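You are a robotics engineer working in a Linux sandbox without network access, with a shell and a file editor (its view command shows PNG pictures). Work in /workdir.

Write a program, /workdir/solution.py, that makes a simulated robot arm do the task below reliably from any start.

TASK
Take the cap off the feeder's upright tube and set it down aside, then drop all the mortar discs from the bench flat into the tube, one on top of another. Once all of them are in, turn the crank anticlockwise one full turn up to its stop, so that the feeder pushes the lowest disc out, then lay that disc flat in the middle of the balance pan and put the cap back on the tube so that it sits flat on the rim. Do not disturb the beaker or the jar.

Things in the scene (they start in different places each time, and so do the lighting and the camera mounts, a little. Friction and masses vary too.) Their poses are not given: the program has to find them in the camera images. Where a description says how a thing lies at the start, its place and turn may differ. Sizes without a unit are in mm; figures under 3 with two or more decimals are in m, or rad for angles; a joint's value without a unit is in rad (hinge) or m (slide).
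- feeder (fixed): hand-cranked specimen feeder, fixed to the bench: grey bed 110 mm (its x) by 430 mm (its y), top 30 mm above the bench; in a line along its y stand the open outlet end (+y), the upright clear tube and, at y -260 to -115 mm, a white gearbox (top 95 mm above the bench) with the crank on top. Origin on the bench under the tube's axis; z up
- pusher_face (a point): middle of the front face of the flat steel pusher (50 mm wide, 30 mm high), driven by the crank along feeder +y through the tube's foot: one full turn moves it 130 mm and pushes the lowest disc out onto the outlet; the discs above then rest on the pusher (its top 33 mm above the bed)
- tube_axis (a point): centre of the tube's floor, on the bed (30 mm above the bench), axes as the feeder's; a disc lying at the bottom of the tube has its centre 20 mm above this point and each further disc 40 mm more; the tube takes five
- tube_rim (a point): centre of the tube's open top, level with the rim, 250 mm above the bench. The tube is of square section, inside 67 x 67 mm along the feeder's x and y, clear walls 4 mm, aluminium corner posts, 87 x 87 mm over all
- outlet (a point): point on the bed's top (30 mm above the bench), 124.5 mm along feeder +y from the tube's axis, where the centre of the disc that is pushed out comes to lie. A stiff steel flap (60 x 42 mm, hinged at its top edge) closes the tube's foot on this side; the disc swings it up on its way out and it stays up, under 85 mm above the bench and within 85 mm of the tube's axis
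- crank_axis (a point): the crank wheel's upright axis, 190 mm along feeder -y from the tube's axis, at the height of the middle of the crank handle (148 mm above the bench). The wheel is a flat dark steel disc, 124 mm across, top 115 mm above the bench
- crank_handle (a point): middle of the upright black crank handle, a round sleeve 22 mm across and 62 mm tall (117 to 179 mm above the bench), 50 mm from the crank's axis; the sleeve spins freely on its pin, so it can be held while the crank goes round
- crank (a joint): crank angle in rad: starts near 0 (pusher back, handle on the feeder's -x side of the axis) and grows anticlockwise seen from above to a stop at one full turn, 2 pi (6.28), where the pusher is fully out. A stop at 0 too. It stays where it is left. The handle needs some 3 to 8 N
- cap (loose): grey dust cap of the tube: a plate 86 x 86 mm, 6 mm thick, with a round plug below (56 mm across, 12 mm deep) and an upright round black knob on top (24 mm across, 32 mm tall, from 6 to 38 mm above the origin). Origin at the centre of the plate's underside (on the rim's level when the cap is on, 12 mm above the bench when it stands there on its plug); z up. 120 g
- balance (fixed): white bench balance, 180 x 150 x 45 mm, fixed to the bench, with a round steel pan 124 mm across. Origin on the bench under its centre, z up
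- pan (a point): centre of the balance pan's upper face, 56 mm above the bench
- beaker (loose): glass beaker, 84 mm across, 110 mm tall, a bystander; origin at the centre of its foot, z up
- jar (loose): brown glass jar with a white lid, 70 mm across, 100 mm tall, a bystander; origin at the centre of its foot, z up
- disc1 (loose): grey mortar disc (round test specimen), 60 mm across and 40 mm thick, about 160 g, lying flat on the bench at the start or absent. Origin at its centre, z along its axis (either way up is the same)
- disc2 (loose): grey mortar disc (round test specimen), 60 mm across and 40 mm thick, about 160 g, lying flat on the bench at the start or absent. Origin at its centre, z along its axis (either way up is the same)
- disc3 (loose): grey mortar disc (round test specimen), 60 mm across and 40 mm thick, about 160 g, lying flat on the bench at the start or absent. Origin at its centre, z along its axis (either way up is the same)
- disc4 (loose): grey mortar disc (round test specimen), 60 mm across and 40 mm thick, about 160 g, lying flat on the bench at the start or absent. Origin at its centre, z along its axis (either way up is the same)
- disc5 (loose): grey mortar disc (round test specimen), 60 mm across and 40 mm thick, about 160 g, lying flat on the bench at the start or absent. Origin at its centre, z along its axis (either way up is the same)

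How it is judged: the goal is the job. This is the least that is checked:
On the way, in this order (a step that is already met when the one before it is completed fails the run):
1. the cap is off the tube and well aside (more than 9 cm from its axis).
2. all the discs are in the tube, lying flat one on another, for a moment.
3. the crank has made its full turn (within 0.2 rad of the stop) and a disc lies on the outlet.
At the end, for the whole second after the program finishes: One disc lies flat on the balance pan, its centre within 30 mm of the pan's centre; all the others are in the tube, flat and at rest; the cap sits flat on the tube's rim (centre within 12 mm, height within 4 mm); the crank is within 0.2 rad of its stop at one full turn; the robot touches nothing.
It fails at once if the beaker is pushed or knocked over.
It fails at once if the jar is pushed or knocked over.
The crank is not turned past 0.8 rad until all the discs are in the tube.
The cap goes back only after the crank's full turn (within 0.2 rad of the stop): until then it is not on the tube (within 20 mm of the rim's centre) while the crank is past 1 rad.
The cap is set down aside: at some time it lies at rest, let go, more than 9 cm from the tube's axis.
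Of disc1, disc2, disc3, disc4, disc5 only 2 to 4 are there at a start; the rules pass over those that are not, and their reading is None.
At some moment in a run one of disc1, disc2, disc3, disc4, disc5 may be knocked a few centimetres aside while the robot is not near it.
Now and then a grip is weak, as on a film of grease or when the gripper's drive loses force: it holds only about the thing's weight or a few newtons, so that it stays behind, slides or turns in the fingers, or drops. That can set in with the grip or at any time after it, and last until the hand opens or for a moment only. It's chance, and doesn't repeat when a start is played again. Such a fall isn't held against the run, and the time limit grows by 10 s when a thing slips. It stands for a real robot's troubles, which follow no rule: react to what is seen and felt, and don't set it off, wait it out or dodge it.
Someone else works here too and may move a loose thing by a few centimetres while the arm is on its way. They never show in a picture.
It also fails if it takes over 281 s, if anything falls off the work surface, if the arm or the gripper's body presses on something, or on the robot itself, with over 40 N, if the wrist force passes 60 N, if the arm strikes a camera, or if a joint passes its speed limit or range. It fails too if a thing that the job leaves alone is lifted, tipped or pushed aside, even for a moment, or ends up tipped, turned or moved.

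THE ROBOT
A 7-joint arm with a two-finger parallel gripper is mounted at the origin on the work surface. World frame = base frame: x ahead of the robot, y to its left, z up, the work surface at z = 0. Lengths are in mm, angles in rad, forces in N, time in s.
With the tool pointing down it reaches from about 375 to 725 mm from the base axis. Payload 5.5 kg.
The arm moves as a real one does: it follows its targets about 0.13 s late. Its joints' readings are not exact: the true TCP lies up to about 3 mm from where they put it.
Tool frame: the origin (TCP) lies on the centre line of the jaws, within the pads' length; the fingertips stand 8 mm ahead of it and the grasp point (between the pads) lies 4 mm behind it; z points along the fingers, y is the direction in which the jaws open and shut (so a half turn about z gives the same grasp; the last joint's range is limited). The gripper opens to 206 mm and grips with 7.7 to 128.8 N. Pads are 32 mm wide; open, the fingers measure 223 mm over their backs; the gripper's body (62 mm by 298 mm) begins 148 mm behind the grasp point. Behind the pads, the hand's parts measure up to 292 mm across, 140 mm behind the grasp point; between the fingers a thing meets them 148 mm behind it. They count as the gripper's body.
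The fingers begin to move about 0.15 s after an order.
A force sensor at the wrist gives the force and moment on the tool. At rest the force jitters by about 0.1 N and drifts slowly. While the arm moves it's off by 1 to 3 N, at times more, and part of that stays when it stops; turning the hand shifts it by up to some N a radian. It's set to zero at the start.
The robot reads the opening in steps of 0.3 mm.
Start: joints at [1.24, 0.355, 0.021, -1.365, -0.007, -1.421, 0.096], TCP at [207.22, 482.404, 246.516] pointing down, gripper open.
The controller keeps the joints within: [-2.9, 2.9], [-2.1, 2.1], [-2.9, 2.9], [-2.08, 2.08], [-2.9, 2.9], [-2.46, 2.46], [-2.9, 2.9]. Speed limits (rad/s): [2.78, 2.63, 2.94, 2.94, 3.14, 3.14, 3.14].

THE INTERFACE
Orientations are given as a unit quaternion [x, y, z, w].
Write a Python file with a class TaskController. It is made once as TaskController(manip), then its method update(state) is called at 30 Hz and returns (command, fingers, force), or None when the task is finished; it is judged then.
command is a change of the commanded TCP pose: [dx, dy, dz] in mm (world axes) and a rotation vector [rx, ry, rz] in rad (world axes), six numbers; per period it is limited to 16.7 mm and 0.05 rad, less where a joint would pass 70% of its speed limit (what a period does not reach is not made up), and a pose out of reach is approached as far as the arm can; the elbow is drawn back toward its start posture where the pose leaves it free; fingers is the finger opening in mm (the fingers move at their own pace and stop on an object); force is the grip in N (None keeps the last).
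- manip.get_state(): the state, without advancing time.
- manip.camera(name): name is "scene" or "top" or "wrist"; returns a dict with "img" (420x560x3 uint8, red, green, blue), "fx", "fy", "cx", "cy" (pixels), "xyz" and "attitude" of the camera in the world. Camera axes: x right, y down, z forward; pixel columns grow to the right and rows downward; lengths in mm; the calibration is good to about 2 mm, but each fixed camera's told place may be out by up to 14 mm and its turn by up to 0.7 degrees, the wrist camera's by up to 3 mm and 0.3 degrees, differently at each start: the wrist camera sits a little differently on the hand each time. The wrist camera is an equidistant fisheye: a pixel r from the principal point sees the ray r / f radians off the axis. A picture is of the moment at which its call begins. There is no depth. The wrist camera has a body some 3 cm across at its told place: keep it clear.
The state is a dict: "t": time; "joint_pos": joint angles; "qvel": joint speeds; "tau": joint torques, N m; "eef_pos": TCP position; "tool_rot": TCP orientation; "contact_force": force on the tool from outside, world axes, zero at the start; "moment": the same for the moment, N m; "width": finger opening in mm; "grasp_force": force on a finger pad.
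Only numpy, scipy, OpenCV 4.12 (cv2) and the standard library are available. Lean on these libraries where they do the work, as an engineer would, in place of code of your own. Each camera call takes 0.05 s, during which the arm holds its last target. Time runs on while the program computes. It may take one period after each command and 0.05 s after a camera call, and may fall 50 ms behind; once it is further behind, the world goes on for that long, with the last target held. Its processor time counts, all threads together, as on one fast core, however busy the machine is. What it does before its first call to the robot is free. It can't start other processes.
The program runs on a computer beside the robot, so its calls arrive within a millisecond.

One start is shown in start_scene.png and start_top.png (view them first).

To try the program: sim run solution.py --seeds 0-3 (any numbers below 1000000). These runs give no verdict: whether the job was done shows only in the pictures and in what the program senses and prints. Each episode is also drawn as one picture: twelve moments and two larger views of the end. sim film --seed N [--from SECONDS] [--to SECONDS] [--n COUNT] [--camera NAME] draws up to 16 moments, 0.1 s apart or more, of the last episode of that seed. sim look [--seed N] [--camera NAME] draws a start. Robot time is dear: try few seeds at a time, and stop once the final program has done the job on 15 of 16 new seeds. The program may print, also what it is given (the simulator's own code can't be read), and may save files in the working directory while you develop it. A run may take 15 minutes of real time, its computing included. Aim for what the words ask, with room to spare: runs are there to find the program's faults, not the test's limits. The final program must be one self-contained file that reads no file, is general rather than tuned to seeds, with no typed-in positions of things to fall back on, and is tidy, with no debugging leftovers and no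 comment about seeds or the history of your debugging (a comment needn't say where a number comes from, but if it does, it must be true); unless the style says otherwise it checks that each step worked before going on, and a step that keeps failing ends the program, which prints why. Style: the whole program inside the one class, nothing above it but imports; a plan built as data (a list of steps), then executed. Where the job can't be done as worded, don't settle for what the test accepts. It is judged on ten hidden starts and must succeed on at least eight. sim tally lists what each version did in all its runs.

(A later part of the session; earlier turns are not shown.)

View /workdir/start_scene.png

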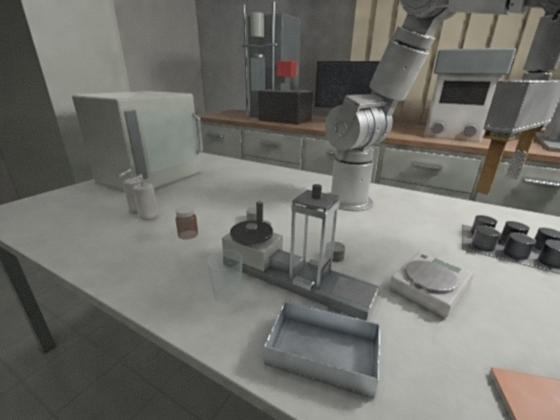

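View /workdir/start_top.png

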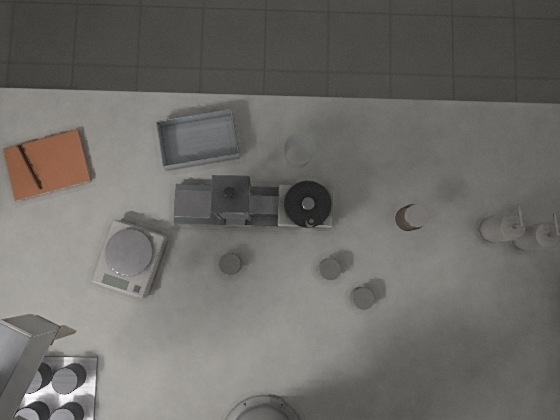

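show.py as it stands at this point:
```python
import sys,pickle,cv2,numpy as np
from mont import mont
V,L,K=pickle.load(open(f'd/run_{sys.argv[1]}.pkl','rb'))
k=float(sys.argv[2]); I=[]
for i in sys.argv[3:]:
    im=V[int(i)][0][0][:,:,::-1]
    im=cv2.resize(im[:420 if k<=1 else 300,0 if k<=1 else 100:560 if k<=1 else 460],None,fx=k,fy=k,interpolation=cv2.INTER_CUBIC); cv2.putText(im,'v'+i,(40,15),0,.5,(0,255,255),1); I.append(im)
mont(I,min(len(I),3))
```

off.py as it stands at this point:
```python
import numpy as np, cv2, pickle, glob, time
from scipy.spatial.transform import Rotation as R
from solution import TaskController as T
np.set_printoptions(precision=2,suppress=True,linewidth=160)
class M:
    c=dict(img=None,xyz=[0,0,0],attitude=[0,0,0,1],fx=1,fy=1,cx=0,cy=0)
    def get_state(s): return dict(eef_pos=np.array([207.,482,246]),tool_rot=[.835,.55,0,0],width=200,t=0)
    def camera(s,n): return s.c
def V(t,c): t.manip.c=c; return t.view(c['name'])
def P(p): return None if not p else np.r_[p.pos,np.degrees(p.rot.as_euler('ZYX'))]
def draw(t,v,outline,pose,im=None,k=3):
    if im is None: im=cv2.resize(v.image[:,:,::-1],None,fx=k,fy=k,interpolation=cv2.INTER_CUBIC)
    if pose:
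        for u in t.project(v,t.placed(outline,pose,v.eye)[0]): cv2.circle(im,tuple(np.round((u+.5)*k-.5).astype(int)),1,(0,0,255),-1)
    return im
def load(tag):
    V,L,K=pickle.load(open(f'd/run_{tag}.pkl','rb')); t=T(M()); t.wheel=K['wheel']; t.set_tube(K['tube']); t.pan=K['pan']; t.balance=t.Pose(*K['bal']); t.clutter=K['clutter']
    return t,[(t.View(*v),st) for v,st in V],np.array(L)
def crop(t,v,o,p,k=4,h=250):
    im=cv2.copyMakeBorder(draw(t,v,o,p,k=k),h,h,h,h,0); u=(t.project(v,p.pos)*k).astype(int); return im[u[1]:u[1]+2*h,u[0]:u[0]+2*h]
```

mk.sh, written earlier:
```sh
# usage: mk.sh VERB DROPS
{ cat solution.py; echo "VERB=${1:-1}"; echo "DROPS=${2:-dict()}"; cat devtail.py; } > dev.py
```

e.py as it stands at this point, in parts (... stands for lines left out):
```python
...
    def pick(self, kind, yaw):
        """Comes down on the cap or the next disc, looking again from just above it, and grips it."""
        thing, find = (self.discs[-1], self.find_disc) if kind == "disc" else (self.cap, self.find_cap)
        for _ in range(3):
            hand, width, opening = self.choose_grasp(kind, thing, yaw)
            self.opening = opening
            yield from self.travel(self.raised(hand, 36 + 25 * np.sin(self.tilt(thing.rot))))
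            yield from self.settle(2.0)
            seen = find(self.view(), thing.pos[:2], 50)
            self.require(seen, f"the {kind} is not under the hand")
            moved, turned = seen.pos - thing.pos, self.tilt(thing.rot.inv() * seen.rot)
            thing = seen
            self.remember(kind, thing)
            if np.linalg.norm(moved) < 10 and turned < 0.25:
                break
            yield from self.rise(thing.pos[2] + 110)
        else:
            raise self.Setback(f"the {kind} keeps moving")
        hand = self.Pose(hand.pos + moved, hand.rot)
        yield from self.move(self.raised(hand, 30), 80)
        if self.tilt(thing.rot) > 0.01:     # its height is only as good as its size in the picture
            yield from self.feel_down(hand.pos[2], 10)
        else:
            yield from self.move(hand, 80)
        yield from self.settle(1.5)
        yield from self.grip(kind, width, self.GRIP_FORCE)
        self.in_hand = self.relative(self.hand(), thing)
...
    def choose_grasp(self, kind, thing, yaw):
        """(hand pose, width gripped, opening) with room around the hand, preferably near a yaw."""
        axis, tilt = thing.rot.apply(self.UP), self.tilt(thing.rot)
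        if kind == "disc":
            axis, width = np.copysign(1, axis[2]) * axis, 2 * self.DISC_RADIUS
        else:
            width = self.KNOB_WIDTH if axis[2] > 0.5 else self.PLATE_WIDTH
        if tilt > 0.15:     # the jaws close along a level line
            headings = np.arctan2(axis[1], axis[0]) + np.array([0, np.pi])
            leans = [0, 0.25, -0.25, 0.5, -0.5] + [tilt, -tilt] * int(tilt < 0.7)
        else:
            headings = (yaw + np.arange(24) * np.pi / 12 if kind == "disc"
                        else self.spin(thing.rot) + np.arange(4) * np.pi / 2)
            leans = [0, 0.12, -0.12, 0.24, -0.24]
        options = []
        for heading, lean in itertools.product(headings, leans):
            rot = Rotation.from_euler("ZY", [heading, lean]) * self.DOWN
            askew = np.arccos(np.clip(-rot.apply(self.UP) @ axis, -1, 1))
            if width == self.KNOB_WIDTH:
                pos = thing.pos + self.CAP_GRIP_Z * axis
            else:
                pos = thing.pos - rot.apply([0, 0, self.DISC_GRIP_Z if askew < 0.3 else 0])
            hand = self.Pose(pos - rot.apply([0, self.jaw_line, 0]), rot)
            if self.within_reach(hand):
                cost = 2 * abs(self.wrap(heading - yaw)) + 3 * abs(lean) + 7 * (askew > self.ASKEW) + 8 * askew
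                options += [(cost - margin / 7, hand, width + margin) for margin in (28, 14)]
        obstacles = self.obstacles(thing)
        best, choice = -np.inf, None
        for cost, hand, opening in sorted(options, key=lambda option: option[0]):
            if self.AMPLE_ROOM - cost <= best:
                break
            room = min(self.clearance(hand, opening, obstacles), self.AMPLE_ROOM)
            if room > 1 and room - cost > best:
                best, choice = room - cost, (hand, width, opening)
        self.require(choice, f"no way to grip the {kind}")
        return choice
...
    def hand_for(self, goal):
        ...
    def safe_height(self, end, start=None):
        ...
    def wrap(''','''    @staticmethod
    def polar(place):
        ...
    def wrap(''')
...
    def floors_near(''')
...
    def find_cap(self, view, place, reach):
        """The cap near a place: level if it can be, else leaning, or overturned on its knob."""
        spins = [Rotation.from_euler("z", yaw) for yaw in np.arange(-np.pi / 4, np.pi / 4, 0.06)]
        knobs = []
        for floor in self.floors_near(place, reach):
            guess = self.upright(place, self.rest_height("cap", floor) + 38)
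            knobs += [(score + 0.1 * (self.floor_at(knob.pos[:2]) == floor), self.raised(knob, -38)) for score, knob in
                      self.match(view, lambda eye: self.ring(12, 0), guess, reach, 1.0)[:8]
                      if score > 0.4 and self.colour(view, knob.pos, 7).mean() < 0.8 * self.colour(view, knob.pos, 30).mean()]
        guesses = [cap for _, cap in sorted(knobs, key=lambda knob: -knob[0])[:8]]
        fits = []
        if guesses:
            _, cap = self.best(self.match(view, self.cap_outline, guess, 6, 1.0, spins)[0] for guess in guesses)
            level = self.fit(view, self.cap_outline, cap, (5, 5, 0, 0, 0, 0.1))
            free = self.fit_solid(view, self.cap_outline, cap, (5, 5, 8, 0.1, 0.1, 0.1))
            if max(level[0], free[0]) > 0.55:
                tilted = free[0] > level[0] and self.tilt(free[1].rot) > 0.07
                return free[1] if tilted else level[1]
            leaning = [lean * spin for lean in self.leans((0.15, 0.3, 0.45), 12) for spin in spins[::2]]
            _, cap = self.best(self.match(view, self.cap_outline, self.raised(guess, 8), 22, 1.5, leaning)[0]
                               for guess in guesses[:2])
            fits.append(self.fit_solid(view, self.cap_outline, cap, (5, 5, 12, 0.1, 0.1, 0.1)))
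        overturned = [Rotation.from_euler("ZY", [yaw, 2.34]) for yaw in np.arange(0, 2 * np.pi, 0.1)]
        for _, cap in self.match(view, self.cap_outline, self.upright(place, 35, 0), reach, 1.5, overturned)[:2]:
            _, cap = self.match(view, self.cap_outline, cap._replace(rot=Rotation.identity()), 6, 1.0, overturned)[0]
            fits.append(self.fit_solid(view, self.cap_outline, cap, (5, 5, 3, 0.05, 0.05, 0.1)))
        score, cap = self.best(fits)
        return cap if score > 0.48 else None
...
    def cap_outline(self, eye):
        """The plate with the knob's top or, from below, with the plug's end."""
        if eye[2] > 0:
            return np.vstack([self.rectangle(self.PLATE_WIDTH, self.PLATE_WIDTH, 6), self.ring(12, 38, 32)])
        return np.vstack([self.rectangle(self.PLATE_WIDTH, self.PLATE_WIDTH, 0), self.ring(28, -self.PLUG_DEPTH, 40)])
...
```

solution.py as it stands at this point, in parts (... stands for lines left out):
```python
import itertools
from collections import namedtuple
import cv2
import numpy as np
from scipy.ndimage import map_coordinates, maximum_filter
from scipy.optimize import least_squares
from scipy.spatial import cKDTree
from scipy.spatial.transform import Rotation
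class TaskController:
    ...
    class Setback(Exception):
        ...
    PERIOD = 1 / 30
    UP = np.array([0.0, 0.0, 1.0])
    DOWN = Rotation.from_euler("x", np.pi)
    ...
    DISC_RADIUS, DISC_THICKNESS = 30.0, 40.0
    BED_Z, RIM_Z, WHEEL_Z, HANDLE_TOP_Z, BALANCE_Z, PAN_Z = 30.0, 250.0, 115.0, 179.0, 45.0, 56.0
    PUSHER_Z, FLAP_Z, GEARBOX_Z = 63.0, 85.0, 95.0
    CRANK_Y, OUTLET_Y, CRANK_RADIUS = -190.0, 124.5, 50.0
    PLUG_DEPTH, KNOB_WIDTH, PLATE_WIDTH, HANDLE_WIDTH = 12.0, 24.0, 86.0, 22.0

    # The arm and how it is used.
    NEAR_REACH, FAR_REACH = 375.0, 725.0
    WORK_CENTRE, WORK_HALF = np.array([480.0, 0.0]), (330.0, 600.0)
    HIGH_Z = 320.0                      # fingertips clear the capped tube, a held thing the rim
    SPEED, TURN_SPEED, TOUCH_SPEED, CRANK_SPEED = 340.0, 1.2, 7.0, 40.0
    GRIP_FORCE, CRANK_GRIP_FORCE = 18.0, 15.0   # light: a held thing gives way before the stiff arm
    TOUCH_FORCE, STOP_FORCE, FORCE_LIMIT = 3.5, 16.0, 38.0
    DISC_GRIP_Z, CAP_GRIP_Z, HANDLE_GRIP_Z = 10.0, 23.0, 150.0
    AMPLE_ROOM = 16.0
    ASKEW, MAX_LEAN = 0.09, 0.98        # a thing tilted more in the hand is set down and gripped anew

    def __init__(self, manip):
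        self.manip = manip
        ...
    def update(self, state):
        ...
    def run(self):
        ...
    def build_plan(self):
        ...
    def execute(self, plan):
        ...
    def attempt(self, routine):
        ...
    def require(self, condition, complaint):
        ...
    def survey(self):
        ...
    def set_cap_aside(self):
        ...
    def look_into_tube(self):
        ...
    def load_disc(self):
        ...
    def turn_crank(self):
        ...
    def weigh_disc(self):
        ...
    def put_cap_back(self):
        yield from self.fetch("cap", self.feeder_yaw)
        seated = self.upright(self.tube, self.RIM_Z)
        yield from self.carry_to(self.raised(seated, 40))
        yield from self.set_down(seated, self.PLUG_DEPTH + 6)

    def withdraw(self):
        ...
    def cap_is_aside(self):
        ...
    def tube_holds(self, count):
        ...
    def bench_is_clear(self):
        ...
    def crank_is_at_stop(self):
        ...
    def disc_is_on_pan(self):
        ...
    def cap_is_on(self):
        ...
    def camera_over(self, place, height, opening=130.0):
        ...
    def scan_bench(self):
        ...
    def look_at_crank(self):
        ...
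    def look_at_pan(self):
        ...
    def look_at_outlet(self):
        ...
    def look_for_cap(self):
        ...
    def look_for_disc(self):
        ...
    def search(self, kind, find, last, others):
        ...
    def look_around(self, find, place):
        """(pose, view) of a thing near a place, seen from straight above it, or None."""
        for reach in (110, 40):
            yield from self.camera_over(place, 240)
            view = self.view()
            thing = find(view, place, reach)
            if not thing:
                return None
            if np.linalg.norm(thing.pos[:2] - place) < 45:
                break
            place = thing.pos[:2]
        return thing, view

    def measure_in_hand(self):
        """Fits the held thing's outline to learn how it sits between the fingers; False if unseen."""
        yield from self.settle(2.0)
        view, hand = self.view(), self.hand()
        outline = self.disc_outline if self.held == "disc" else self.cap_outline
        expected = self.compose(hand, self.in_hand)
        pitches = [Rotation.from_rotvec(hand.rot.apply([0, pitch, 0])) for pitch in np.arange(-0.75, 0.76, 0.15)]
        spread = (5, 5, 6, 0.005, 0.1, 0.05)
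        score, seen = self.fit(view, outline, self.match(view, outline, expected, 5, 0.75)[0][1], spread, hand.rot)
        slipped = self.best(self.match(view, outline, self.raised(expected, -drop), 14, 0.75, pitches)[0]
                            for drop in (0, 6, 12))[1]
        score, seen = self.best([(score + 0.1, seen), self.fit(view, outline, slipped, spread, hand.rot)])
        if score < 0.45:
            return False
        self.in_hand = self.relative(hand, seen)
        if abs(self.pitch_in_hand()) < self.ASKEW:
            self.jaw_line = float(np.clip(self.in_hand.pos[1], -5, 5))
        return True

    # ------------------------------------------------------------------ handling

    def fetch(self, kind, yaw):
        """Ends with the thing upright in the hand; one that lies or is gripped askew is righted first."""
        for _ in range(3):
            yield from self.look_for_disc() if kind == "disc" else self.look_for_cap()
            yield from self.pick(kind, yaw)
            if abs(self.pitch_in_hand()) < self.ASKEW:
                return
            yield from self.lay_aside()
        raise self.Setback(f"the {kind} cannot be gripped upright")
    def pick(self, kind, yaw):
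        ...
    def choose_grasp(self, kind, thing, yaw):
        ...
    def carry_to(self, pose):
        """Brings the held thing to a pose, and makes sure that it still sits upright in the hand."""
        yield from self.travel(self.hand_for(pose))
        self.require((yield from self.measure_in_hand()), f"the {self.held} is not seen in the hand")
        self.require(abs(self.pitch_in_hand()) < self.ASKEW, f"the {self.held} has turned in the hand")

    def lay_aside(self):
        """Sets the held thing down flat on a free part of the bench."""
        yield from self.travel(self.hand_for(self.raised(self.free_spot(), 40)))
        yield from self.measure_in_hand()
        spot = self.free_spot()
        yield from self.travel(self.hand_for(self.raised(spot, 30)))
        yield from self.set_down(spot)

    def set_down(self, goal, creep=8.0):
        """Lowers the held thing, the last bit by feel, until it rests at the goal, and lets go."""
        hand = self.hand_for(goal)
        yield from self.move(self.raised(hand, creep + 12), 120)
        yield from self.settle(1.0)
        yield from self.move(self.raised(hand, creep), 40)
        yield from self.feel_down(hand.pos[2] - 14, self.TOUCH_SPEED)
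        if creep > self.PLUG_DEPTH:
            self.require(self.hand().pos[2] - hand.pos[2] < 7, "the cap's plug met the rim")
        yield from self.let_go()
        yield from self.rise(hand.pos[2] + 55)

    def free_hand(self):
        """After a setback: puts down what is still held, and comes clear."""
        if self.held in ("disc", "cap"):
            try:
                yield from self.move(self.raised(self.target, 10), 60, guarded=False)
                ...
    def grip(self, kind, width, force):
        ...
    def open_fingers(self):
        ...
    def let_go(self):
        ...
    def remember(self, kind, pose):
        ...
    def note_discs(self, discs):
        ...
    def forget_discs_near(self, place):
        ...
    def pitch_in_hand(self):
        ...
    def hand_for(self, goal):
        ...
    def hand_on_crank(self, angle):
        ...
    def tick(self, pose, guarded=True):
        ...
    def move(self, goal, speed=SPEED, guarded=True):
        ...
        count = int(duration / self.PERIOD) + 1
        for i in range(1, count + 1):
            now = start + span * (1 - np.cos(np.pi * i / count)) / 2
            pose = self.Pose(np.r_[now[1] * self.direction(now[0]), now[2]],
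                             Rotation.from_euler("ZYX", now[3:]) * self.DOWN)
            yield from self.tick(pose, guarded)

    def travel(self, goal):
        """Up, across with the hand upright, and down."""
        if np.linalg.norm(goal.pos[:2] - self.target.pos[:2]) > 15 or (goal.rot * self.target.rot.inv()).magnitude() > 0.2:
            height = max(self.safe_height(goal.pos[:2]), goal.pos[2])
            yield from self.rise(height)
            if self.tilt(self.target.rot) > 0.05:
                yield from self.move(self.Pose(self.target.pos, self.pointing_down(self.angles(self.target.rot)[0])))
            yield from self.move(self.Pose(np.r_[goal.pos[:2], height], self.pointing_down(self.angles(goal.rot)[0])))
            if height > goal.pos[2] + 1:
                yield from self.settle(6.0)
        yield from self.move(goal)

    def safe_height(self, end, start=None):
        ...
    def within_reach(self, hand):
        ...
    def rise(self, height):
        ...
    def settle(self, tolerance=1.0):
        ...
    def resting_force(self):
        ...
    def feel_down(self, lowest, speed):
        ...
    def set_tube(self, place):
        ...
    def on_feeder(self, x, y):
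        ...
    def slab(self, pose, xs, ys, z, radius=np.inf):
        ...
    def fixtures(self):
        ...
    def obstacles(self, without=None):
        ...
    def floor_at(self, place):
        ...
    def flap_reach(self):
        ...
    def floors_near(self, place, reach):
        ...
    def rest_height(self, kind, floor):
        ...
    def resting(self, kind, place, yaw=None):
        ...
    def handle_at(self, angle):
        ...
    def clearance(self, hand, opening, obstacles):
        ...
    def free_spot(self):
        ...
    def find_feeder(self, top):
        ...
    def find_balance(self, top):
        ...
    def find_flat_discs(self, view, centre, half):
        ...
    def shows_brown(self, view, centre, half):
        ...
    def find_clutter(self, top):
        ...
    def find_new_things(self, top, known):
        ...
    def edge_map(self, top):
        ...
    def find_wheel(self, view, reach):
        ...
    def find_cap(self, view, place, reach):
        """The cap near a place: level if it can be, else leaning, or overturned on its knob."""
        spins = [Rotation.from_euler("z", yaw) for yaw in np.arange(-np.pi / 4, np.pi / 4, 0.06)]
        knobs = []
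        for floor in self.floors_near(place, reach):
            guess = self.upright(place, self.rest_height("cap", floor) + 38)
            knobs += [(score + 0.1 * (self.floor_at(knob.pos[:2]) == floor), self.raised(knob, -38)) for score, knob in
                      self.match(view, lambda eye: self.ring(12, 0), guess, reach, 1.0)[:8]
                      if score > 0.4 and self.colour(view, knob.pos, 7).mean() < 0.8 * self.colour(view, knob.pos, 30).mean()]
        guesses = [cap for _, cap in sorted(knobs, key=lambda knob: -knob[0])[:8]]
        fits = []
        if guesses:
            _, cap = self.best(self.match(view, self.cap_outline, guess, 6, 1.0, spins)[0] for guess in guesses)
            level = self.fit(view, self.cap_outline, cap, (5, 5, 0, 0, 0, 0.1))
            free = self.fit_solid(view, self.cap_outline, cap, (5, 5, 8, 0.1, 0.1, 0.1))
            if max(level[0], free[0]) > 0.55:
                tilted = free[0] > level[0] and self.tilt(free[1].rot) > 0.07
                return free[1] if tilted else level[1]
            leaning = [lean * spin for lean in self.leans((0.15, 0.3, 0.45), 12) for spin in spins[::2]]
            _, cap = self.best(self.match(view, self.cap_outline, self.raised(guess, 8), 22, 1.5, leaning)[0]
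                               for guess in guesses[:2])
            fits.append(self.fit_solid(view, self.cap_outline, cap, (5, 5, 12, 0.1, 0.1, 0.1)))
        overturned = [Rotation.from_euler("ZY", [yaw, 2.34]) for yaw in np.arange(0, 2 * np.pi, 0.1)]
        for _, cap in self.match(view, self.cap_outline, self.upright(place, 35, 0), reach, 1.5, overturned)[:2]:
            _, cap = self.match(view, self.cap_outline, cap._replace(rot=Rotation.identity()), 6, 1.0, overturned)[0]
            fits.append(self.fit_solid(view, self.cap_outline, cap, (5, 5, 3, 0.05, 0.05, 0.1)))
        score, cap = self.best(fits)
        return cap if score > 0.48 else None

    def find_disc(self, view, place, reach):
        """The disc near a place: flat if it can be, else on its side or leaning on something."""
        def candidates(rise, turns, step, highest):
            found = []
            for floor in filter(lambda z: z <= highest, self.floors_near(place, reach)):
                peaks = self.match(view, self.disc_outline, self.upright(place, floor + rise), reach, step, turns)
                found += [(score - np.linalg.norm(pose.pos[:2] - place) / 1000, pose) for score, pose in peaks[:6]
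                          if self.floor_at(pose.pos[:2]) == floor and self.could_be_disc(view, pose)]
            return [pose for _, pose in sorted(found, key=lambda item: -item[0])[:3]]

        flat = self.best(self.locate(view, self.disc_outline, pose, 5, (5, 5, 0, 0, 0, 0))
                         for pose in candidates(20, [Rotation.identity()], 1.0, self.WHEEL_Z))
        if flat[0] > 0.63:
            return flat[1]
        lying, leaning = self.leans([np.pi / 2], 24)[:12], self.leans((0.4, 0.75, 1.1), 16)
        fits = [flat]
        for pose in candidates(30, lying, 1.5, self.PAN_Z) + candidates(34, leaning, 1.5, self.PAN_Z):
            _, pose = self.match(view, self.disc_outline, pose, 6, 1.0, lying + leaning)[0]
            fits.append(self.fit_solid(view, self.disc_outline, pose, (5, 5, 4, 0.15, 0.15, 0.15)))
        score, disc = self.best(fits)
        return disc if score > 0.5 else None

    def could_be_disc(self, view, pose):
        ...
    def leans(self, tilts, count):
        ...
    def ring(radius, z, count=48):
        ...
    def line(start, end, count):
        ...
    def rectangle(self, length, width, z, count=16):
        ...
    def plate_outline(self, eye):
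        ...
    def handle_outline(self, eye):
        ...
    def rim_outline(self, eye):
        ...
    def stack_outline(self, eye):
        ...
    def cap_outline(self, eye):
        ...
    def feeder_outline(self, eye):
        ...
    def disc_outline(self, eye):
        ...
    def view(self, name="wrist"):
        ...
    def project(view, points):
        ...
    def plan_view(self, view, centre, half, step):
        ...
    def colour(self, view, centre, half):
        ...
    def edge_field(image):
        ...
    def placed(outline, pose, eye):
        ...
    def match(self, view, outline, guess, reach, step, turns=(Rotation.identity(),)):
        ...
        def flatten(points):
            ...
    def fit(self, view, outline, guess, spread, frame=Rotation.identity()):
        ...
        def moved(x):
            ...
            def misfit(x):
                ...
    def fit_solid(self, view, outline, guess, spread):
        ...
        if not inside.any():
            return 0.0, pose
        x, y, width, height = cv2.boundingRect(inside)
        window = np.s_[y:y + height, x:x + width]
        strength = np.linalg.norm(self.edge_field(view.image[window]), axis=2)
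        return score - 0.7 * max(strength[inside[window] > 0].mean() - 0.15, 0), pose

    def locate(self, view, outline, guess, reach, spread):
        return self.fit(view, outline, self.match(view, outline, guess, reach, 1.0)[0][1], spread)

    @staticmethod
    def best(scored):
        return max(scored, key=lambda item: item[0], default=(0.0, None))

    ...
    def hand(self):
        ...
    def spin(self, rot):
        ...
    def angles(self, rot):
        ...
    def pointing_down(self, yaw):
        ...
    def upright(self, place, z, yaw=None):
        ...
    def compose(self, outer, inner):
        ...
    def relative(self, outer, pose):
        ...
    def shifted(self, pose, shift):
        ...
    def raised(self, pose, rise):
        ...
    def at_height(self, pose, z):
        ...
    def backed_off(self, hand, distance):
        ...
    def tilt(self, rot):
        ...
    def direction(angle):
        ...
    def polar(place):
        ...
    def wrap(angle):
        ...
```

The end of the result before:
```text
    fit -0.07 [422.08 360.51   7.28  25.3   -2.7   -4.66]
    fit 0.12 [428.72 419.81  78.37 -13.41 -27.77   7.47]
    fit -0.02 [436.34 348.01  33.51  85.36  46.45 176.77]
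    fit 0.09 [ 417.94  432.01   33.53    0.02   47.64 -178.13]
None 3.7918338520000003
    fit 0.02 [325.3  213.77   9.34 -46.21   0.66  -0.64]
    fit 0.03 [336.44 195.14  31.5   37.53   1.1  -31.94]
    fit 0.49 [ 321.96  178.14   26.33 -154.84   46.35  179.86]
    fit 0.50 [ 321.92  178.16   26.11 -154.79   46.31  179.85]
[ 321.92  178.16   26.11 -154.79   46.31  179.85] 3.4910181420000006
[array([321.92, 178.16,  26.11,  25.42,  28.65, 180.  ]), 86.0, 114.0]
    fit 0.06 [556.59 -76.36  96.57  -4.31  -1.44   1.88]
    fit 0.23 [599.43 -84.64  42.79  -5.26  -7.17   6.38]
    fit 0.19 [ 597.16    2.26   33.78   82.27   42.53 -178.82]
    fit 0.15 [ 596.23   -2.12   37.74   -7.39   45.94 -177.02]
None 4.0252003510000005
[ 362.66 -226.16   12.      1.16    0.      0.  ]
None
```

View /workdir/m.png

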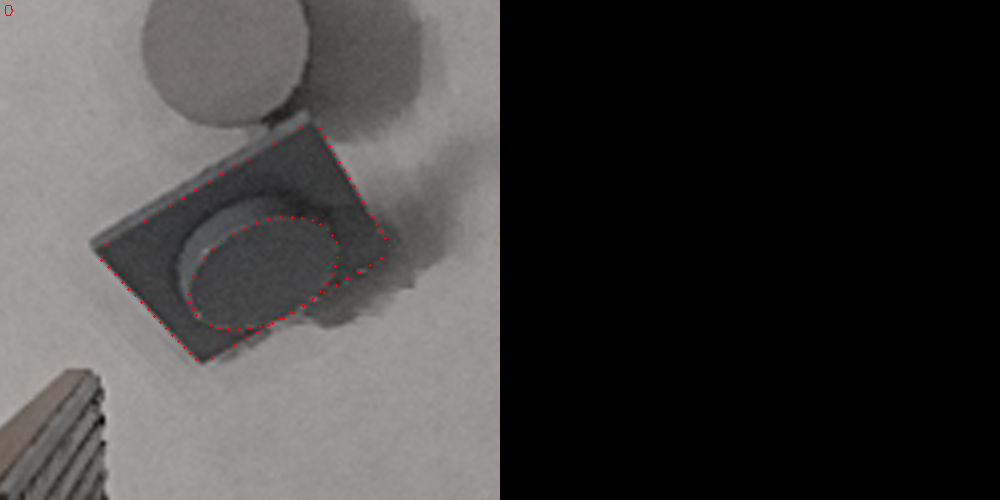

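```bash
cd /workdir; sed -i 's/return cap if score > 0.48 else None/return cap if score > 0.38 else None/; s/(5, 5, 3, 0.05, 0.05, 0.1)/(5, 5, 0, 0.05, 0.05, 0.1)/' solution.py
sh mk.sh 1 "{1:1.55,4:1.5,6:2.15,8:1.8}"; sim run dev.py --seeds 4 | grep -v '== '
```

```text
seed 4: ran (182.58 s, 12.52 s of it while the program computed)
  peaks (forces smoothed over 0.04 s; joint_speed as a share of its limit): {'wrist_N': 41.42, 'joint_speed': 0.45}
  printed:
    tag aa49
      5.9 cap [588.7  -8.1 250.   -3.7   0.    0. ] v 2
      8.1 cap [590.1  -7.8 250.   -3.3   0.    0. ] v 4
      10.2 cap [591.6  -6.7 250.   -3.    0.    0. ] v 5
      13.8 TEST DROP cap [498.2 170.6 312.7]
      16.1 cap [432.  280.9  12.  -17.8   0.    0. ] v 6
      17.5 cap [432.6 279.7  12.  -18.1   0.    0. ] v 7
      23.8 disc [ 369.2 -295.    20.    -5.7    0.     0. ] v 9
      25.6 disc [ 371.6 -295.4   20.    -5.7    0.     0. ] v 10
      30.9 True pitch 0.2 in hand disc [ 1.8 -0.1 17.3] v 11
      34.5 feel False above lowest 0.3
      38.5 disc [ 402.6 -125.9   20.    -5.8    0.     0. ] v 13
      39.3 disc [ 403.7 -126.    20.    -5.8    0.     0. ] v 14
      41.0 disc [ 405.8 -126.    20.    -5.8    0.     0. ] v 15
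      45.4 True pitch 0.4 in hand disc [ 0.5  0.1 13.3] v 16
      48.7 feel False above lowest 0.0
      51.9 disc [469.4   3.3  20.   -5.8   0.    0. ] v 18
      54.5 disc [470.8   3.2  20.   -5.8   0.    0. ] v 19
      57.5 TEST DROP disc [475.    4.9 313.4]
    60 s, load disc 3: the disc slipped out of the hand; the tube holds 2 discs, not 3
      61.2 disc None v 21
      67.2 disc [397.1 169.8  33.8  -6.9   4.2 -32.2] v 23
      69.2 disc [396.3 176.9  20.   -5.8   0.    0. ] v 24
      70.8 disc [397.1 177.6  20.   -5.8   0.    0. ] v 25
      75.7 True pitch 0.3 in hand disc [ 0.  -0.2 11.4] v 26
      78.7 feel False above lowest 0.5
      82.0 disc [452.4   6.   20.   -5.8   0.    0. ] v 28
      84.6 disc [453.5   5.9  20.   -5.8   0.    0. ] v 29
      88.2 TEST DROP disc [591.9  -3.4 312.7]
      116.4 disc [602.6 118.6  50.   -5.8   0.    0. ] v 35
      116.7 disc [602.8 118.6  50.   -5.8   0.    0. ] v 36
      120.2 disc [603.6 118.3  50.   -5.8   0.    0. ] v 37
      123.5 TEST DROP disc [526.2 377.8 148.2]
      128.4 disc None v 38
      133.4 disc None v 40
      135.7 disc [508.  411.2  76.   -5.8   0.    0. ] v 41
      137.9 cap [432.2 278.9  12.  -18.1   0.    0. ] v 42
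      140.3 cap [432.4 278.6  12.  -15.2   0.    0. ] v 43
      145.0 True pitch 1.5 in hand cap [ 6.3  1.7 15.6] v 44
      147.6 feel True above lowest 33.2
      150.5 True pitch 12.6 in hand cap [-0.3  2.  16.3] v 45
    While freeing the hand: the hand met something
      159.4 cap [423.8  82.9  12.  -50.7   0.    0. ] v 46
    160 s, put the cap back: the cap's plug met the rim; the cap is not seated on the rim
      161.3 cap [423.8  82.7  12.   39.4   0.    0. ] v 47
      163.6 cap [424.9  83.9  12.  -48.6   0.    0. ] v 48
      167.7 True pitch 0.6 in hand cap [ 0.3  0.3 28.9] v 49
      172.9 feel True above lowest 8.0
      174.6 cap [590.7  -5.3 250.   -6.3   0.    0. ] v 50
      178.2 disc [507.3 412.   76.   -5.8   0.    0. ] v 51
    The job is done.
seed 4 drawn, picture: /workdir/pics/film_11_4.png
1 run
```

```bash
cd /workdir; python3 show.py aa49 1.5 42 43 44 45 21 23 38 41 11; python3 -c "
from off import *
t,VV,L=load('aa49')
m=(L[:,0]>140)&(L[:,0]<157.5);print(L[m][::8,:12].round(1))"
```

View /workdir/m.png

```text
[[140.  432.1 278.8  71.  433.1 280.3  72.3   0.4   3.1   0.1  52.    0. ]
 [140.3 432.1 278.8  71.  432.1 280.4  71.4   0.7   2.9  -0.1  52.    0. ]
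 [140.7 432.4 278.4  64.8 433.5 280.   69.9   1.1   3.7   0.7  52.    0. ]
 [141.  432.4 278.4  50.  433.4 279.4  60.3   0.9   3.4   0.5  52.    0. ]
 [141.2 432.4 278.4  35.2 432.1 277.6  39.6   1.    3.3  -1.   52.    0. ]
 [141.5 432.4 278.4  35.  432.3 277.9  34.7   0.5   3.    0.1  52.    0. ]
 [141.8 432.4 278.4  35.  432.3 278.5  34.5   0.8   2.3   1.3  23.6  18. ]
 [142.  432.4 278.4  42.1 432.4 278.8  34.7   0.7   3.1  -1.1  23.6  18. ]
 [142.3 432.4 278.4  94.9 428.6 276.8  62.6   1.1   3.2  -2.9  23.6  18. ]
 [142.6 432.4 278.4 179.3 430.4 278.3 136.9  -1.3   3.3  -1.6  23.6  18. ]
 [142.8 432.4 278.4 261.5 431.9 279.6 225.3   1.7   2.8  -0.9  23.6  18. ]
 [143.1 432.4 278.4 308.4 433.4 280.7 292.7   1.    4.    0.8  23.6  18. ]
 [143.4 438.1 273.  312.5 433.5 279.1 312.8  -0.3   3.2  -2.3  23.6  18. ]
 [143.6 467.9 241.7 312.5 450.8 259.9 314.6   0.3   3.3  -1.4  23.6  18. ]
 [143.9 511.5 184.5 312.5 490.2 214.  314.2  -0.6   3.6  -1.3  23.6  18. ]
 [144.2 552.  111.2 312.5 534.4 145.9 314.3  -0.4   3.   -1.2  23.6  18. ]
 [144.4 578.   42.1 312.5 568.   71.2 314.3   1.3   2.5  -2.7  23.6  18. ]
 [144.7 589.    0.2 312.5 585.5  13.3 314.3   0.2   1.4  -1.5  23.6  18. ]
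 [145.  590.2  -5.4 312.5 590.3  -6.  313.4  -0.    2.3  -1.4  23.6  18. ]
 [145.4 584.3  -3.  295.6 588.7  -4.2 302.6   1.6   3.5  -1.4  23.6  18. ]
 [145.6 584.3  -3.  295.6 581.9  -4.4 293.9   0.4   2.4  -0.6  23.6  18. ]
 [145.9 584.3  -3.  295.6 584.1  -1.6 295.7   0.6   2.6  -1.4  23.6  18. ]
 [146.2 584.3  -3.  295.6 585.3  -0.1 296.7   0.1   3.   -0.9  23.6  18. ]
 [146.4 584.3  -3.  295.6 585.5  -2.2 296.8   0.4   2.5  -1.2  23.6  18. ]
 [146.7 584.3  -3.  295.4 584.6  -2.6 296.1   0.4   2.9  -1.1  23.6  18. ]
 [147.  584.3  -3.  287.7 585.1  -2.6 292.8  -0.    2.7   0.2  23.6  18. ]
 [147.2 584.3  -3.  283.6 587.1  -2.5 285.9  11.3   1.8  14.5  23.6  18. ]
 [147.5 584.3  -3.  282.2 587.4  -2.9 285.1   9.5   3.9  17.9  23.6  18. ]
 [147.8 584.3  -3.  294.9 585.2  -2.6 286.8   0.3   3.3  -1.8  23.6  18. ]
 [148.  584.3  -3.  311.2 584.1  -2.8 300.7  -0.5   2.4  -2.4  23.6  18. ]
 [148.3 562.2  13.6 312.  581.6  -0.7 314.2   1.8   1.9  -1.   23.6  18. ]
 [148.6 497.2  53.6 312.  530.5  30.7 312.6  -1.3   3.4  -0.6  23.6  18. ]
 [148.8 433.2  81.8 312.  458.5  68.5 313.6  -1.    4.7  -1.   23.6  18. ]
 [149.1 415.4  87.8 312.  416.2  85.5 314.2  -2.2   3.9  -1.4  23.6  18. ]
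 [149.4 415.4  87.8 293.7 418.8  87.4 312.1   0.5   3.3   1.5  23.6  18. ]
 [149.6 415.4  87.8 223.2 418.8  88.  262.9   0.2   1.9  -0.9  23.6  18. ]
 [149.9 415.4  87.8 135.3 417.   87.7 177.3  -0.6   3.1  -1.6  23.6  18. ]
 [150.2 415.4  87.8  75.8 414.6  87.   98.5   0.1   3.2  -3.   23.6  18. ]
 [150.4 415.4  87.8  67.6 414.   86.9  67.6   1.    2.8  -2.3  23.6  18. ]
 [150.8 415.4  87.8  85.7 415.3  88.1  68.8   1.6   3.2  -3.3  23.6  18. ]
 [151.1 415.4  87.8 136.9 415.6  89.7 114.3  -1.    4.4   0.6  23.6  18. ]
 [151.4 415.9  88.  140.  418.2  90.7 141.   -0.3   2.7  -1.   23.6  18. ]
 [151.6 417.7  88.4 140.  416.8  86.7 140.9   0.5   2.8  -1.1  23.6  18. ]
 [151.9 419.8  89.  140.  419.4  87.6 141.    1.    3.9  -0.5  23.6  18. ]
 [152.2 420.9  89.2 140.  421.1  88.  140.9   1.8   3.5  -1.1  23.6  18. ]
 [152.4 420.9  89.2 133.1 421.   88.5 140.8   2.    3.1  -1.2  23.6  18. ]
 [152.7 420.9  89.2  76.2 427.4  90.7 108.8   2.8   2.3   0.1  23.6  18. ]
 [153.  420.9  89.2  53.  413.2  89.6  57.7  -0.5   4.4  -4.4  23.6  18. ]
 [153.2 420.9  89.2  48.  423.6  91.9  50.2   1.9   4.3  -1.7  23.6  18. ]
 [153.5 420.9  89.2  48.  421.8  89.7  49.    1.4   3.9  -1.7  23.6  18. ]
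 [153.8 420.9  89.2  48.  421.6  89.5  48.8   1.8   3.8  -1.7  23.6  18. ]
 [154.  420.9  89.2  47.5 421.2  89.3  48.5   1.8   3.8  -1.7  23.6  18. ]
 [154.3 420.9  89.2  39.  421.8  88.2  44.    1.7   3.4  -1.6  23.6  18. ]
 [154.6 420.9  89.2  36.  421.9  87.3  37.   -2.1   3.8  29.3  23.6  18. ]
 [154.8 420.9  89.2  34.3 421.8  87.5  36.3  -4.5   4.1  30.3  23.6  18. ]
 [155.1 420.9  89.2  32.5 421.6  87.7  34.2  -5.6   4.9  31.2  23.6  18. ]
 [155.4 420.9  89.2  30.6 421.5  87.8  32.4  -5.8   5.7  30.2  23.6  18. ]
 [155.6 420.9  89.2  28.7 421.5  87.8  30.5  -6.8   6.   35.1  23.6  20.3]
 [155.9 421.   88.3  33.2 421.5  87.6  30.4   2.6   5.    8.3  29.1   4.2]
 [156.2 421.   88.3  39.4 420.3  86.6  30.7   2.8   4.9   0.2  52.    0.3]
 [156.4 421.   88.3  67.1 418.7  87.8  51.3   1.1   3.2  -1.5  52.    0. ]
 [156.7 421.   88.3  90.9 421.2  90.1  82.5   0.7   4.4   0.5  52.    0. ]
 [157.  421.   88.3 110.5 420.1  88.5  95.5   1.9   3.9  -2.2  52.    0. ]
 [157.2 421.   88.3 140.8 421.2  88.8 133.1   2.3   3.4   1.2  52.    0. ]
 [157.5 421.   88.3 190.  416.2  84.5 157.6   1.    2.2  -2.6  79.8   0. ]]
```

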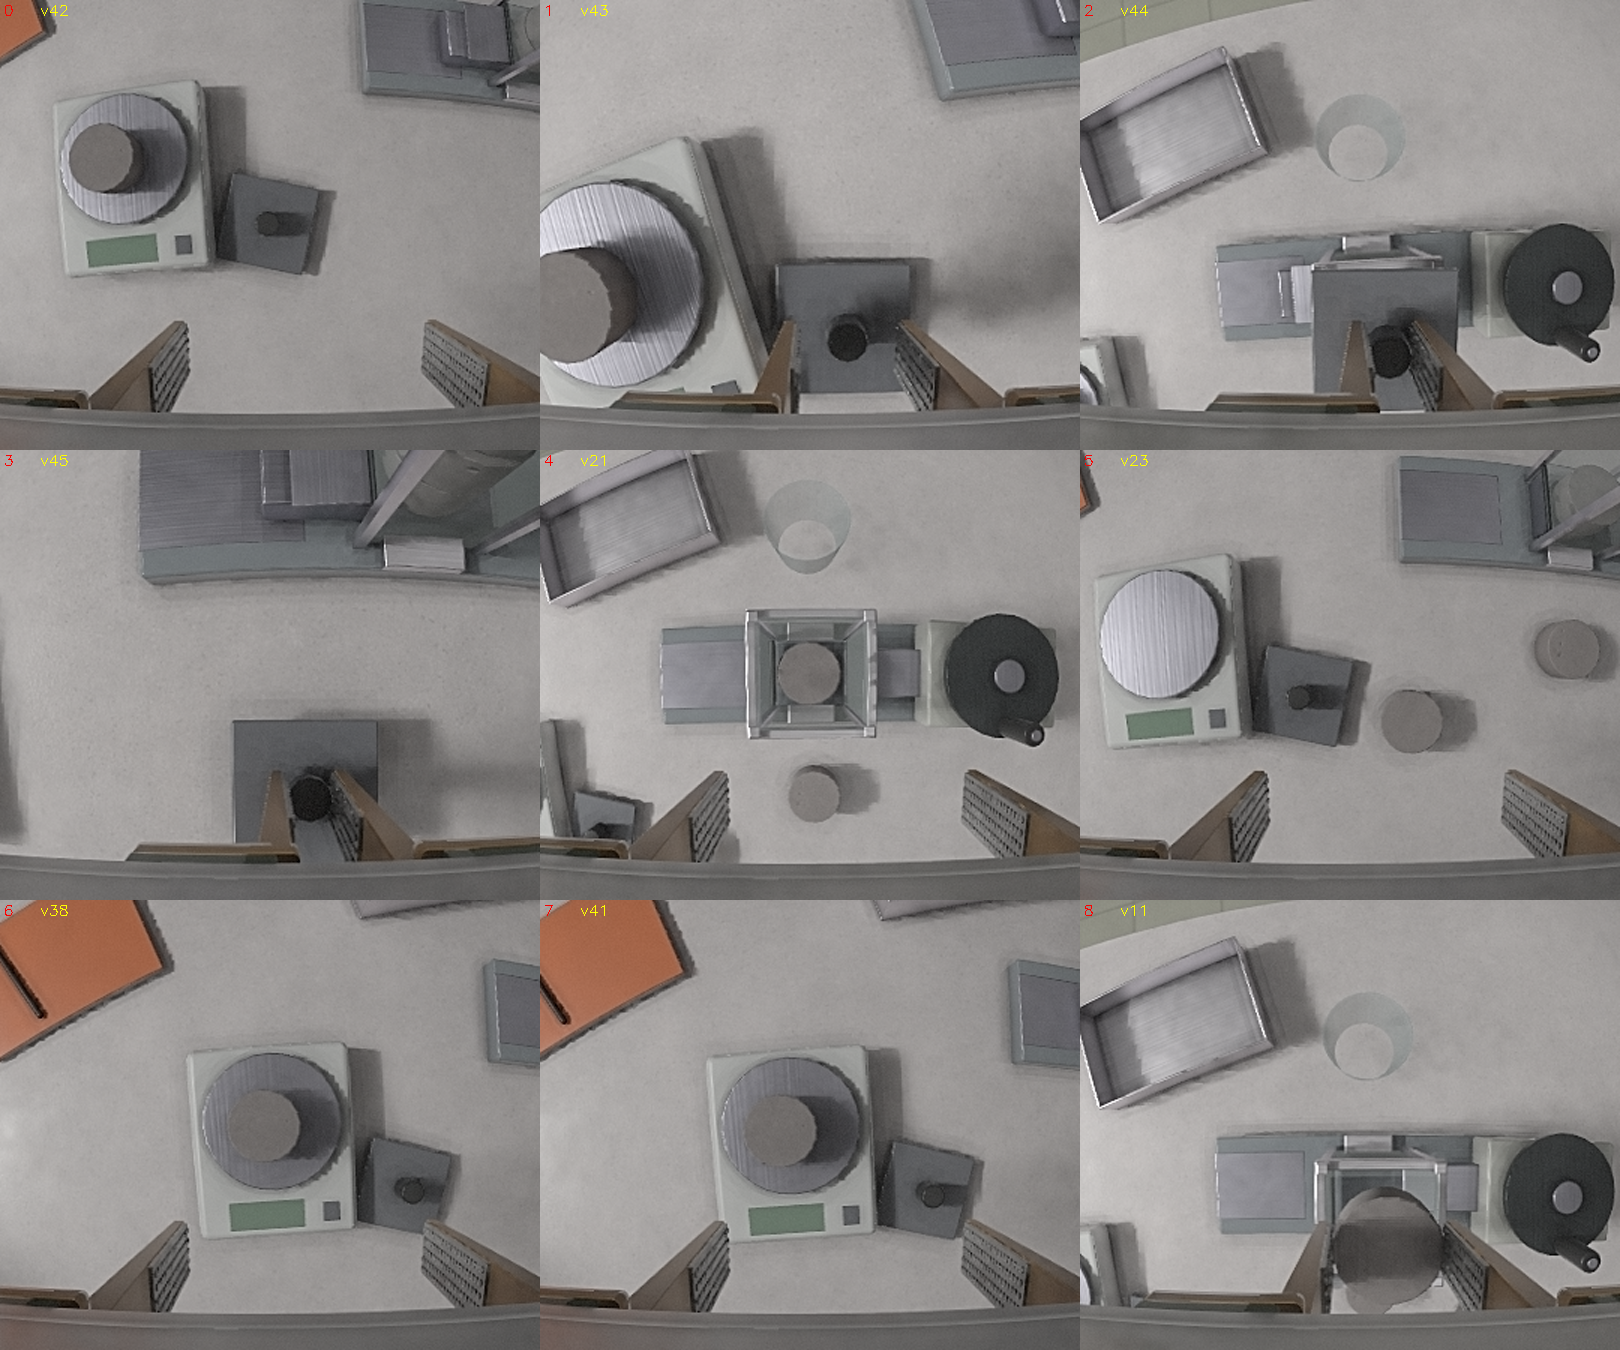

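```bash
cd /workdir; cat > e.py <<'EOF'
exec(open('edit1.py').read())
rep('''    def locate(self, view, outline, guess, reach, spread):
''','''    def fit_level(self, view, outline, guess, spin=0.0):
        """As fit, for a thing that rests at a known height; the camera's own height may be out."""
        score, pose = self.fit(view, outline, guess, (5, 5, 3, 0, 0, spin))
        return score, self.at_height(pose, guess.pos[2])

    def locate(self, view, outline, guess, reach, spread):
''')
rep("self.fit(view, self.cap_outline, cap, (5, 5, 0, 0, 0, 0.1))","self.fit_level(view, self.cap_outline, cap, 0.1)")
rep("self.best(self.locate(view, self.disc_outline, pose, 5, (5, 5, 0, 0, 0, 0))","self.best(self.fit_level(view, self.disc_outline, self.match(view, self.disc_outline, pose, 5, 1.0)[0][1])")
rep("fits = [flat]","fits = [(flat[0] + 0.1, flat[1])] if flat[0] > 0.5 else []")
rep('''        if eye[2] > 0:
            return np.vstack([self.rectangle(self.PLATE_WIDTH, self.PLATE_WIDTH, 6), self.ring(12, 38, 32)])
        return np.vstack([self.rectangle(self.PLATE_WIDTH, self.PLATE_WIDTH, 0), self.ring(28, -self.PLUG_DEPTH, 40)])''','''        side = self.PLATE_WIDTH - 0.6      # the edges are chamfered
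        if eye[2] > 0:
            return np.vstack([self.rectangle(side, side, 6), self.ring(12, 38, 32)])
        return np.vstack([self.rectangle(side, side, 0), self.ring(28, -self.PLUG_DEPTH, 40)])''')
setm('measure_in_hand','''
    def measure_in_hand(self):
        """Fits the held thing's outline to learn how it sits between the fingers; False if unseen."""
        yield from self.settle(2.0)
        view, hand = self.view(), self.hand()
        outline = self.disc_outline if self.held == "disc" else self.cap_outline
        expected = self.compose(hand, self.in_hand)
        about = lambda axis, angles: [Rotation.from_rotvec(angle * axis) for angle in angles]
        spins = about(expected.rot.apply(self.UP), np.linspace(-0.09, 0.09, 7) if self.held == "cap" else [0])
        pitches = about(hand.rot.apply([0, 1, 0]), np.linspace(-0.75, 0.75, 11))

        def seen_at(drops, reach, turns):
            _, pose = self.best(self.match(view, outline, self.raised(expected, -drop), reach, 0.75, turns)[0]
                                for drop in drops)
            return self.fit(view, outline, pose, (5, 5, 3, 0.005, 0.1, 0.05), hand.rot)

        score, as_gripped = seen_at((-3, 0, 3, 6), 5, spins)
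        score, seen = self.best([(score + 0.1, as_gripped), seen_at((-6, 0, 6, 12), 14, pitches)])
        if score < 0.45:
            return False
        self.in_hand = self.relative(hand, seen)
        if abs(self.pitch_in_hand()) < self.ASKEW:
            self.jaw_line = float(np.clip(self.in_hand.pos[1], -5, 5))
        return True
''')
setm('set_down','''
    def set_down(self, goal, creep=8.0):
        """Lowers the held thing, the last bit by feel, until it rests at the goal, and lets go."""
        hand = self.hand_for(goal)
        yield from self.move(self.raised(hand, creep + 14), 80)
        yield from self.settle(1.0)
        yield from self.feel_down(hand.pos[2] - 14, self.TOUCH_SPEED, hand.pos[2] + creep)
        if goal.pos[2] == self.RIM_Z:
            self.require(self.hand().pos[2] - hand.pos[2] < 8, "the cap's plug met the rim")
        yield from self.let_go()
        yield from self.rise(hand.pos[2] + 55)
''')
setm('feel_down','''
    def feel_down(self, lowest, speed, slow_below=np.inf):
        """Creeps down to a height; True, with the pressure taken off, if it touches before."""
        rest = yield from self.resting_force()
        while self.state["eef_pos"][2] > lowest + 1 and self.target.pos[2] > lowest - 3:
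            hurry = 3 if self.target.pos[2] > slow_below else 1
            yield from self.tick(self.raised(self.target, -hurry * speed * self.PERIOD))
            if self.state["contact_force"][2] - rest[2] > self.TOUCH_FORCE:
                yield from self.tick(self.at_height(self.target, self.state["eef_pos"][2] + 1.5), guarded=False)
                return True
        yield from self.tick(self.at_height(self.target, lowest))
        return False
''')
rep("TOUCH_FORCE, STOP_FORCE, FORCE_LIMIT = 3.5,","TOUCH_FORCE, STOP_FORCE, FORCE_LIMIT = 5.5,")
rep("self.PLUG_DEPTH + 6)","self.PLUG_DEPTH + 3)")
rep("hand, width, opening = self.choose_grasp(kind, thing, yaw)","hand, width, opening, room = self.choose_grasp(kind, thing, yaw)")
rep("yield from self.travel(self.raised(hand, 36 + 25 * np.sin(self.tilt(thing.rot))))","yield from self.travel(self.raised(hand, 36 + 25 * np.sin(self.tilt(thing.rot))),\n                                   self.SPEED if room > 12 else 100)")
rep("if self.tilt(thing.rot) > 0.01:     # its height is only as good as its size in the picture","if room < 8 or self.tilt(thing.rot) > 0.01:     # a tilted thing's height is only roughly known")
rep("(hand pose, width gripped, opening) with room around the hand, preferably near a yaw.","(hand pose, width gripped, opening, room around the hand), preferably near a yaw.")
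rep("(hand, width, opening)\n","(hand, width, opening, room)\n")
rep("    def travel(self, goal):","    def travel(self, goal, last_speed=SPEED):")
rep("""                yield from self.settle(6.0)
        yield from self.move(goal)""","""                yield from self.settle(6.0)
        yield from self.move(goal, last_speed)""")
rep("for reach in (110, 40):","for reach in (130, 40):")
save()
EOF
python3 e.py; cat > t8.py <<'E'
from off import *
t,VV,L=load('aa49'); t.cap=t.upright([432,279.],12); t.crank_angle=6.3
f=t.fit
def g(*a):
    r=f(*a); print('    fit %.2f'%r[0],P(r[1])); return r
t.fit=g
v=VV[38][0]; print(v.eye,t.pan,t.floors_near(v.eye[:2],110))
print([(round(s,2),p.pos) for s,p in t.match(v,t.disc_outline,t.upright(v.eye[:2],76),110,1.)[:4]])
p=t.upright([508,411],76); print(t.shows_brown(v,p.pos+[0,0,20],18),t.colour(v,p.pos+[0,0,20],14))
for i in (38,23): print(P(t.find_disc(VV[i][0],VV[i][0].eye[:2],130)))
print(P(t.find_cap(VV[43][0],np.array([432,279.]),50)))
t.settle=lambda *a:iter(())
for i in (44,45,49,11,16):
    v,t.state=VV[i]; t.view=lambda *a:v; t.held='cap' if i>40 else 'disc'; t.in_hand=t.Pose(np.array([0,0,23. if i>40 else 10]),t.DOWN*R.from_euler('z',.05)); t0=time.process_time(); list(t.measure_in_hand()); print(i,t.in_hand.pos,t.pitch_in_hand(),time.process_time()-t0)
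E
python3 t8.py
```

```text
[510.47 407.56 488.46] [510.59 405.19] [0.0, 45.0, 56.0]
[(0.56, array([506.47, 411.56,  76.  ])), (0.45, array([505.47, 373.56,  76.  ])), (0.45, array([506.47, 377.56,  76.  ])), (0.44, array([505.47, 381.56,  76.  ]))]
False [110. 106. 104.]
    fit 0.59 [507.21 410.91  63.79  -6.03   0.     0.  ]
    fit 0.48 [506.24 382.2   72.16  -6.03   0.     0.  ]
    fit 0.38 [504.8  375.31  75.69  -6.03   0.     0.  ]
    fit 0.31 [444.   362.23  80.05  -5.18 -16.29  85.54]
    fit 0.51 [ 439.08  413.07   76.46 -103.72   42.79 -107.36]
    fit 0.49 [ 437.21  396.95   78.57 -107.74   41.93 -107.39]
    fit 0.45 [502.96 383.    89.84  -0.02  23.83 -53.96]
    fit 0.48 [505.54 380.87  87.05 -11.04 -12.84 -60.7 ]
    fit 0.44 [504.59 414.77  89.88  -3.69  12.99   6.52]
[507.21 410.91  76.    -6.03   0.     0.  ]
    fit 0.66 [396.91 176.71  14.83  -6.03   0.     0.  ]
    fit 0.37 [415.65 264.41  20.29  -6.03   0.     0.  ]
    fit 0.39 [395.68 144.44  19.6   -6.03   0.     0.  ]
[396.91 176.71  20.    -6.03   0.     0.  ]
    fit 0.77 [431.6  279.18   7.92 -16.87   0.     0.  ]
    fit 0.76 [431.74 278.79   8.83 -16.27  -0.2   -1.69]
[431.6  279.18  12.   -16.87   0.     0.  ]
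    fit 0.62 [590.09  -5.79 281.62  -7.68   2.31  -0.09]
    fit 0.59 [590.31  -5.81 281.82  -6.91   2.03  -0.02]
44 [-0.27 -0.2  31.8 ] 0.04238771133581155 0.3437168439999998
    fit 0.50 [414.42  85.75  38.86  -6.3    0.69  -0.32]
    fit 0.65 [412.85  86.48  31.96  -6.15   7.93   0.29]
45 [-1.65  1.   35.64] 0.1375367073206675 0.33981680700000005
    fit 0.68 [589.21  -4.03 282.95  -8.35   0.56  -0.34]
    fit 0.57 [591.22  -4.52 286.72  -7.63   0.73   0.05]
49 [-1.35  0.08 31.09] 0.013403991793160644 0.33995290400000044
    fit 0.67 [591.75  -6.18 293.51  -2.92   0.07  -0.01]
    fit 0.67 [591.75  -6.18 293.51  -2.92   0.07  -0.01]
11 [ 1.84 -0.03 17.09] 0.001944486213354374 0.2144608899999998
    fit 0.61 [587.86  -5.64 296.68  -3.03   0.55   0.04]
    fit 0.68 [578.79  -4.66 293.46  -2.74  27.3    1.44]
16 [ 0.58 -0.01 13.26] 0.005406946366475625 0.21963155800000056
```

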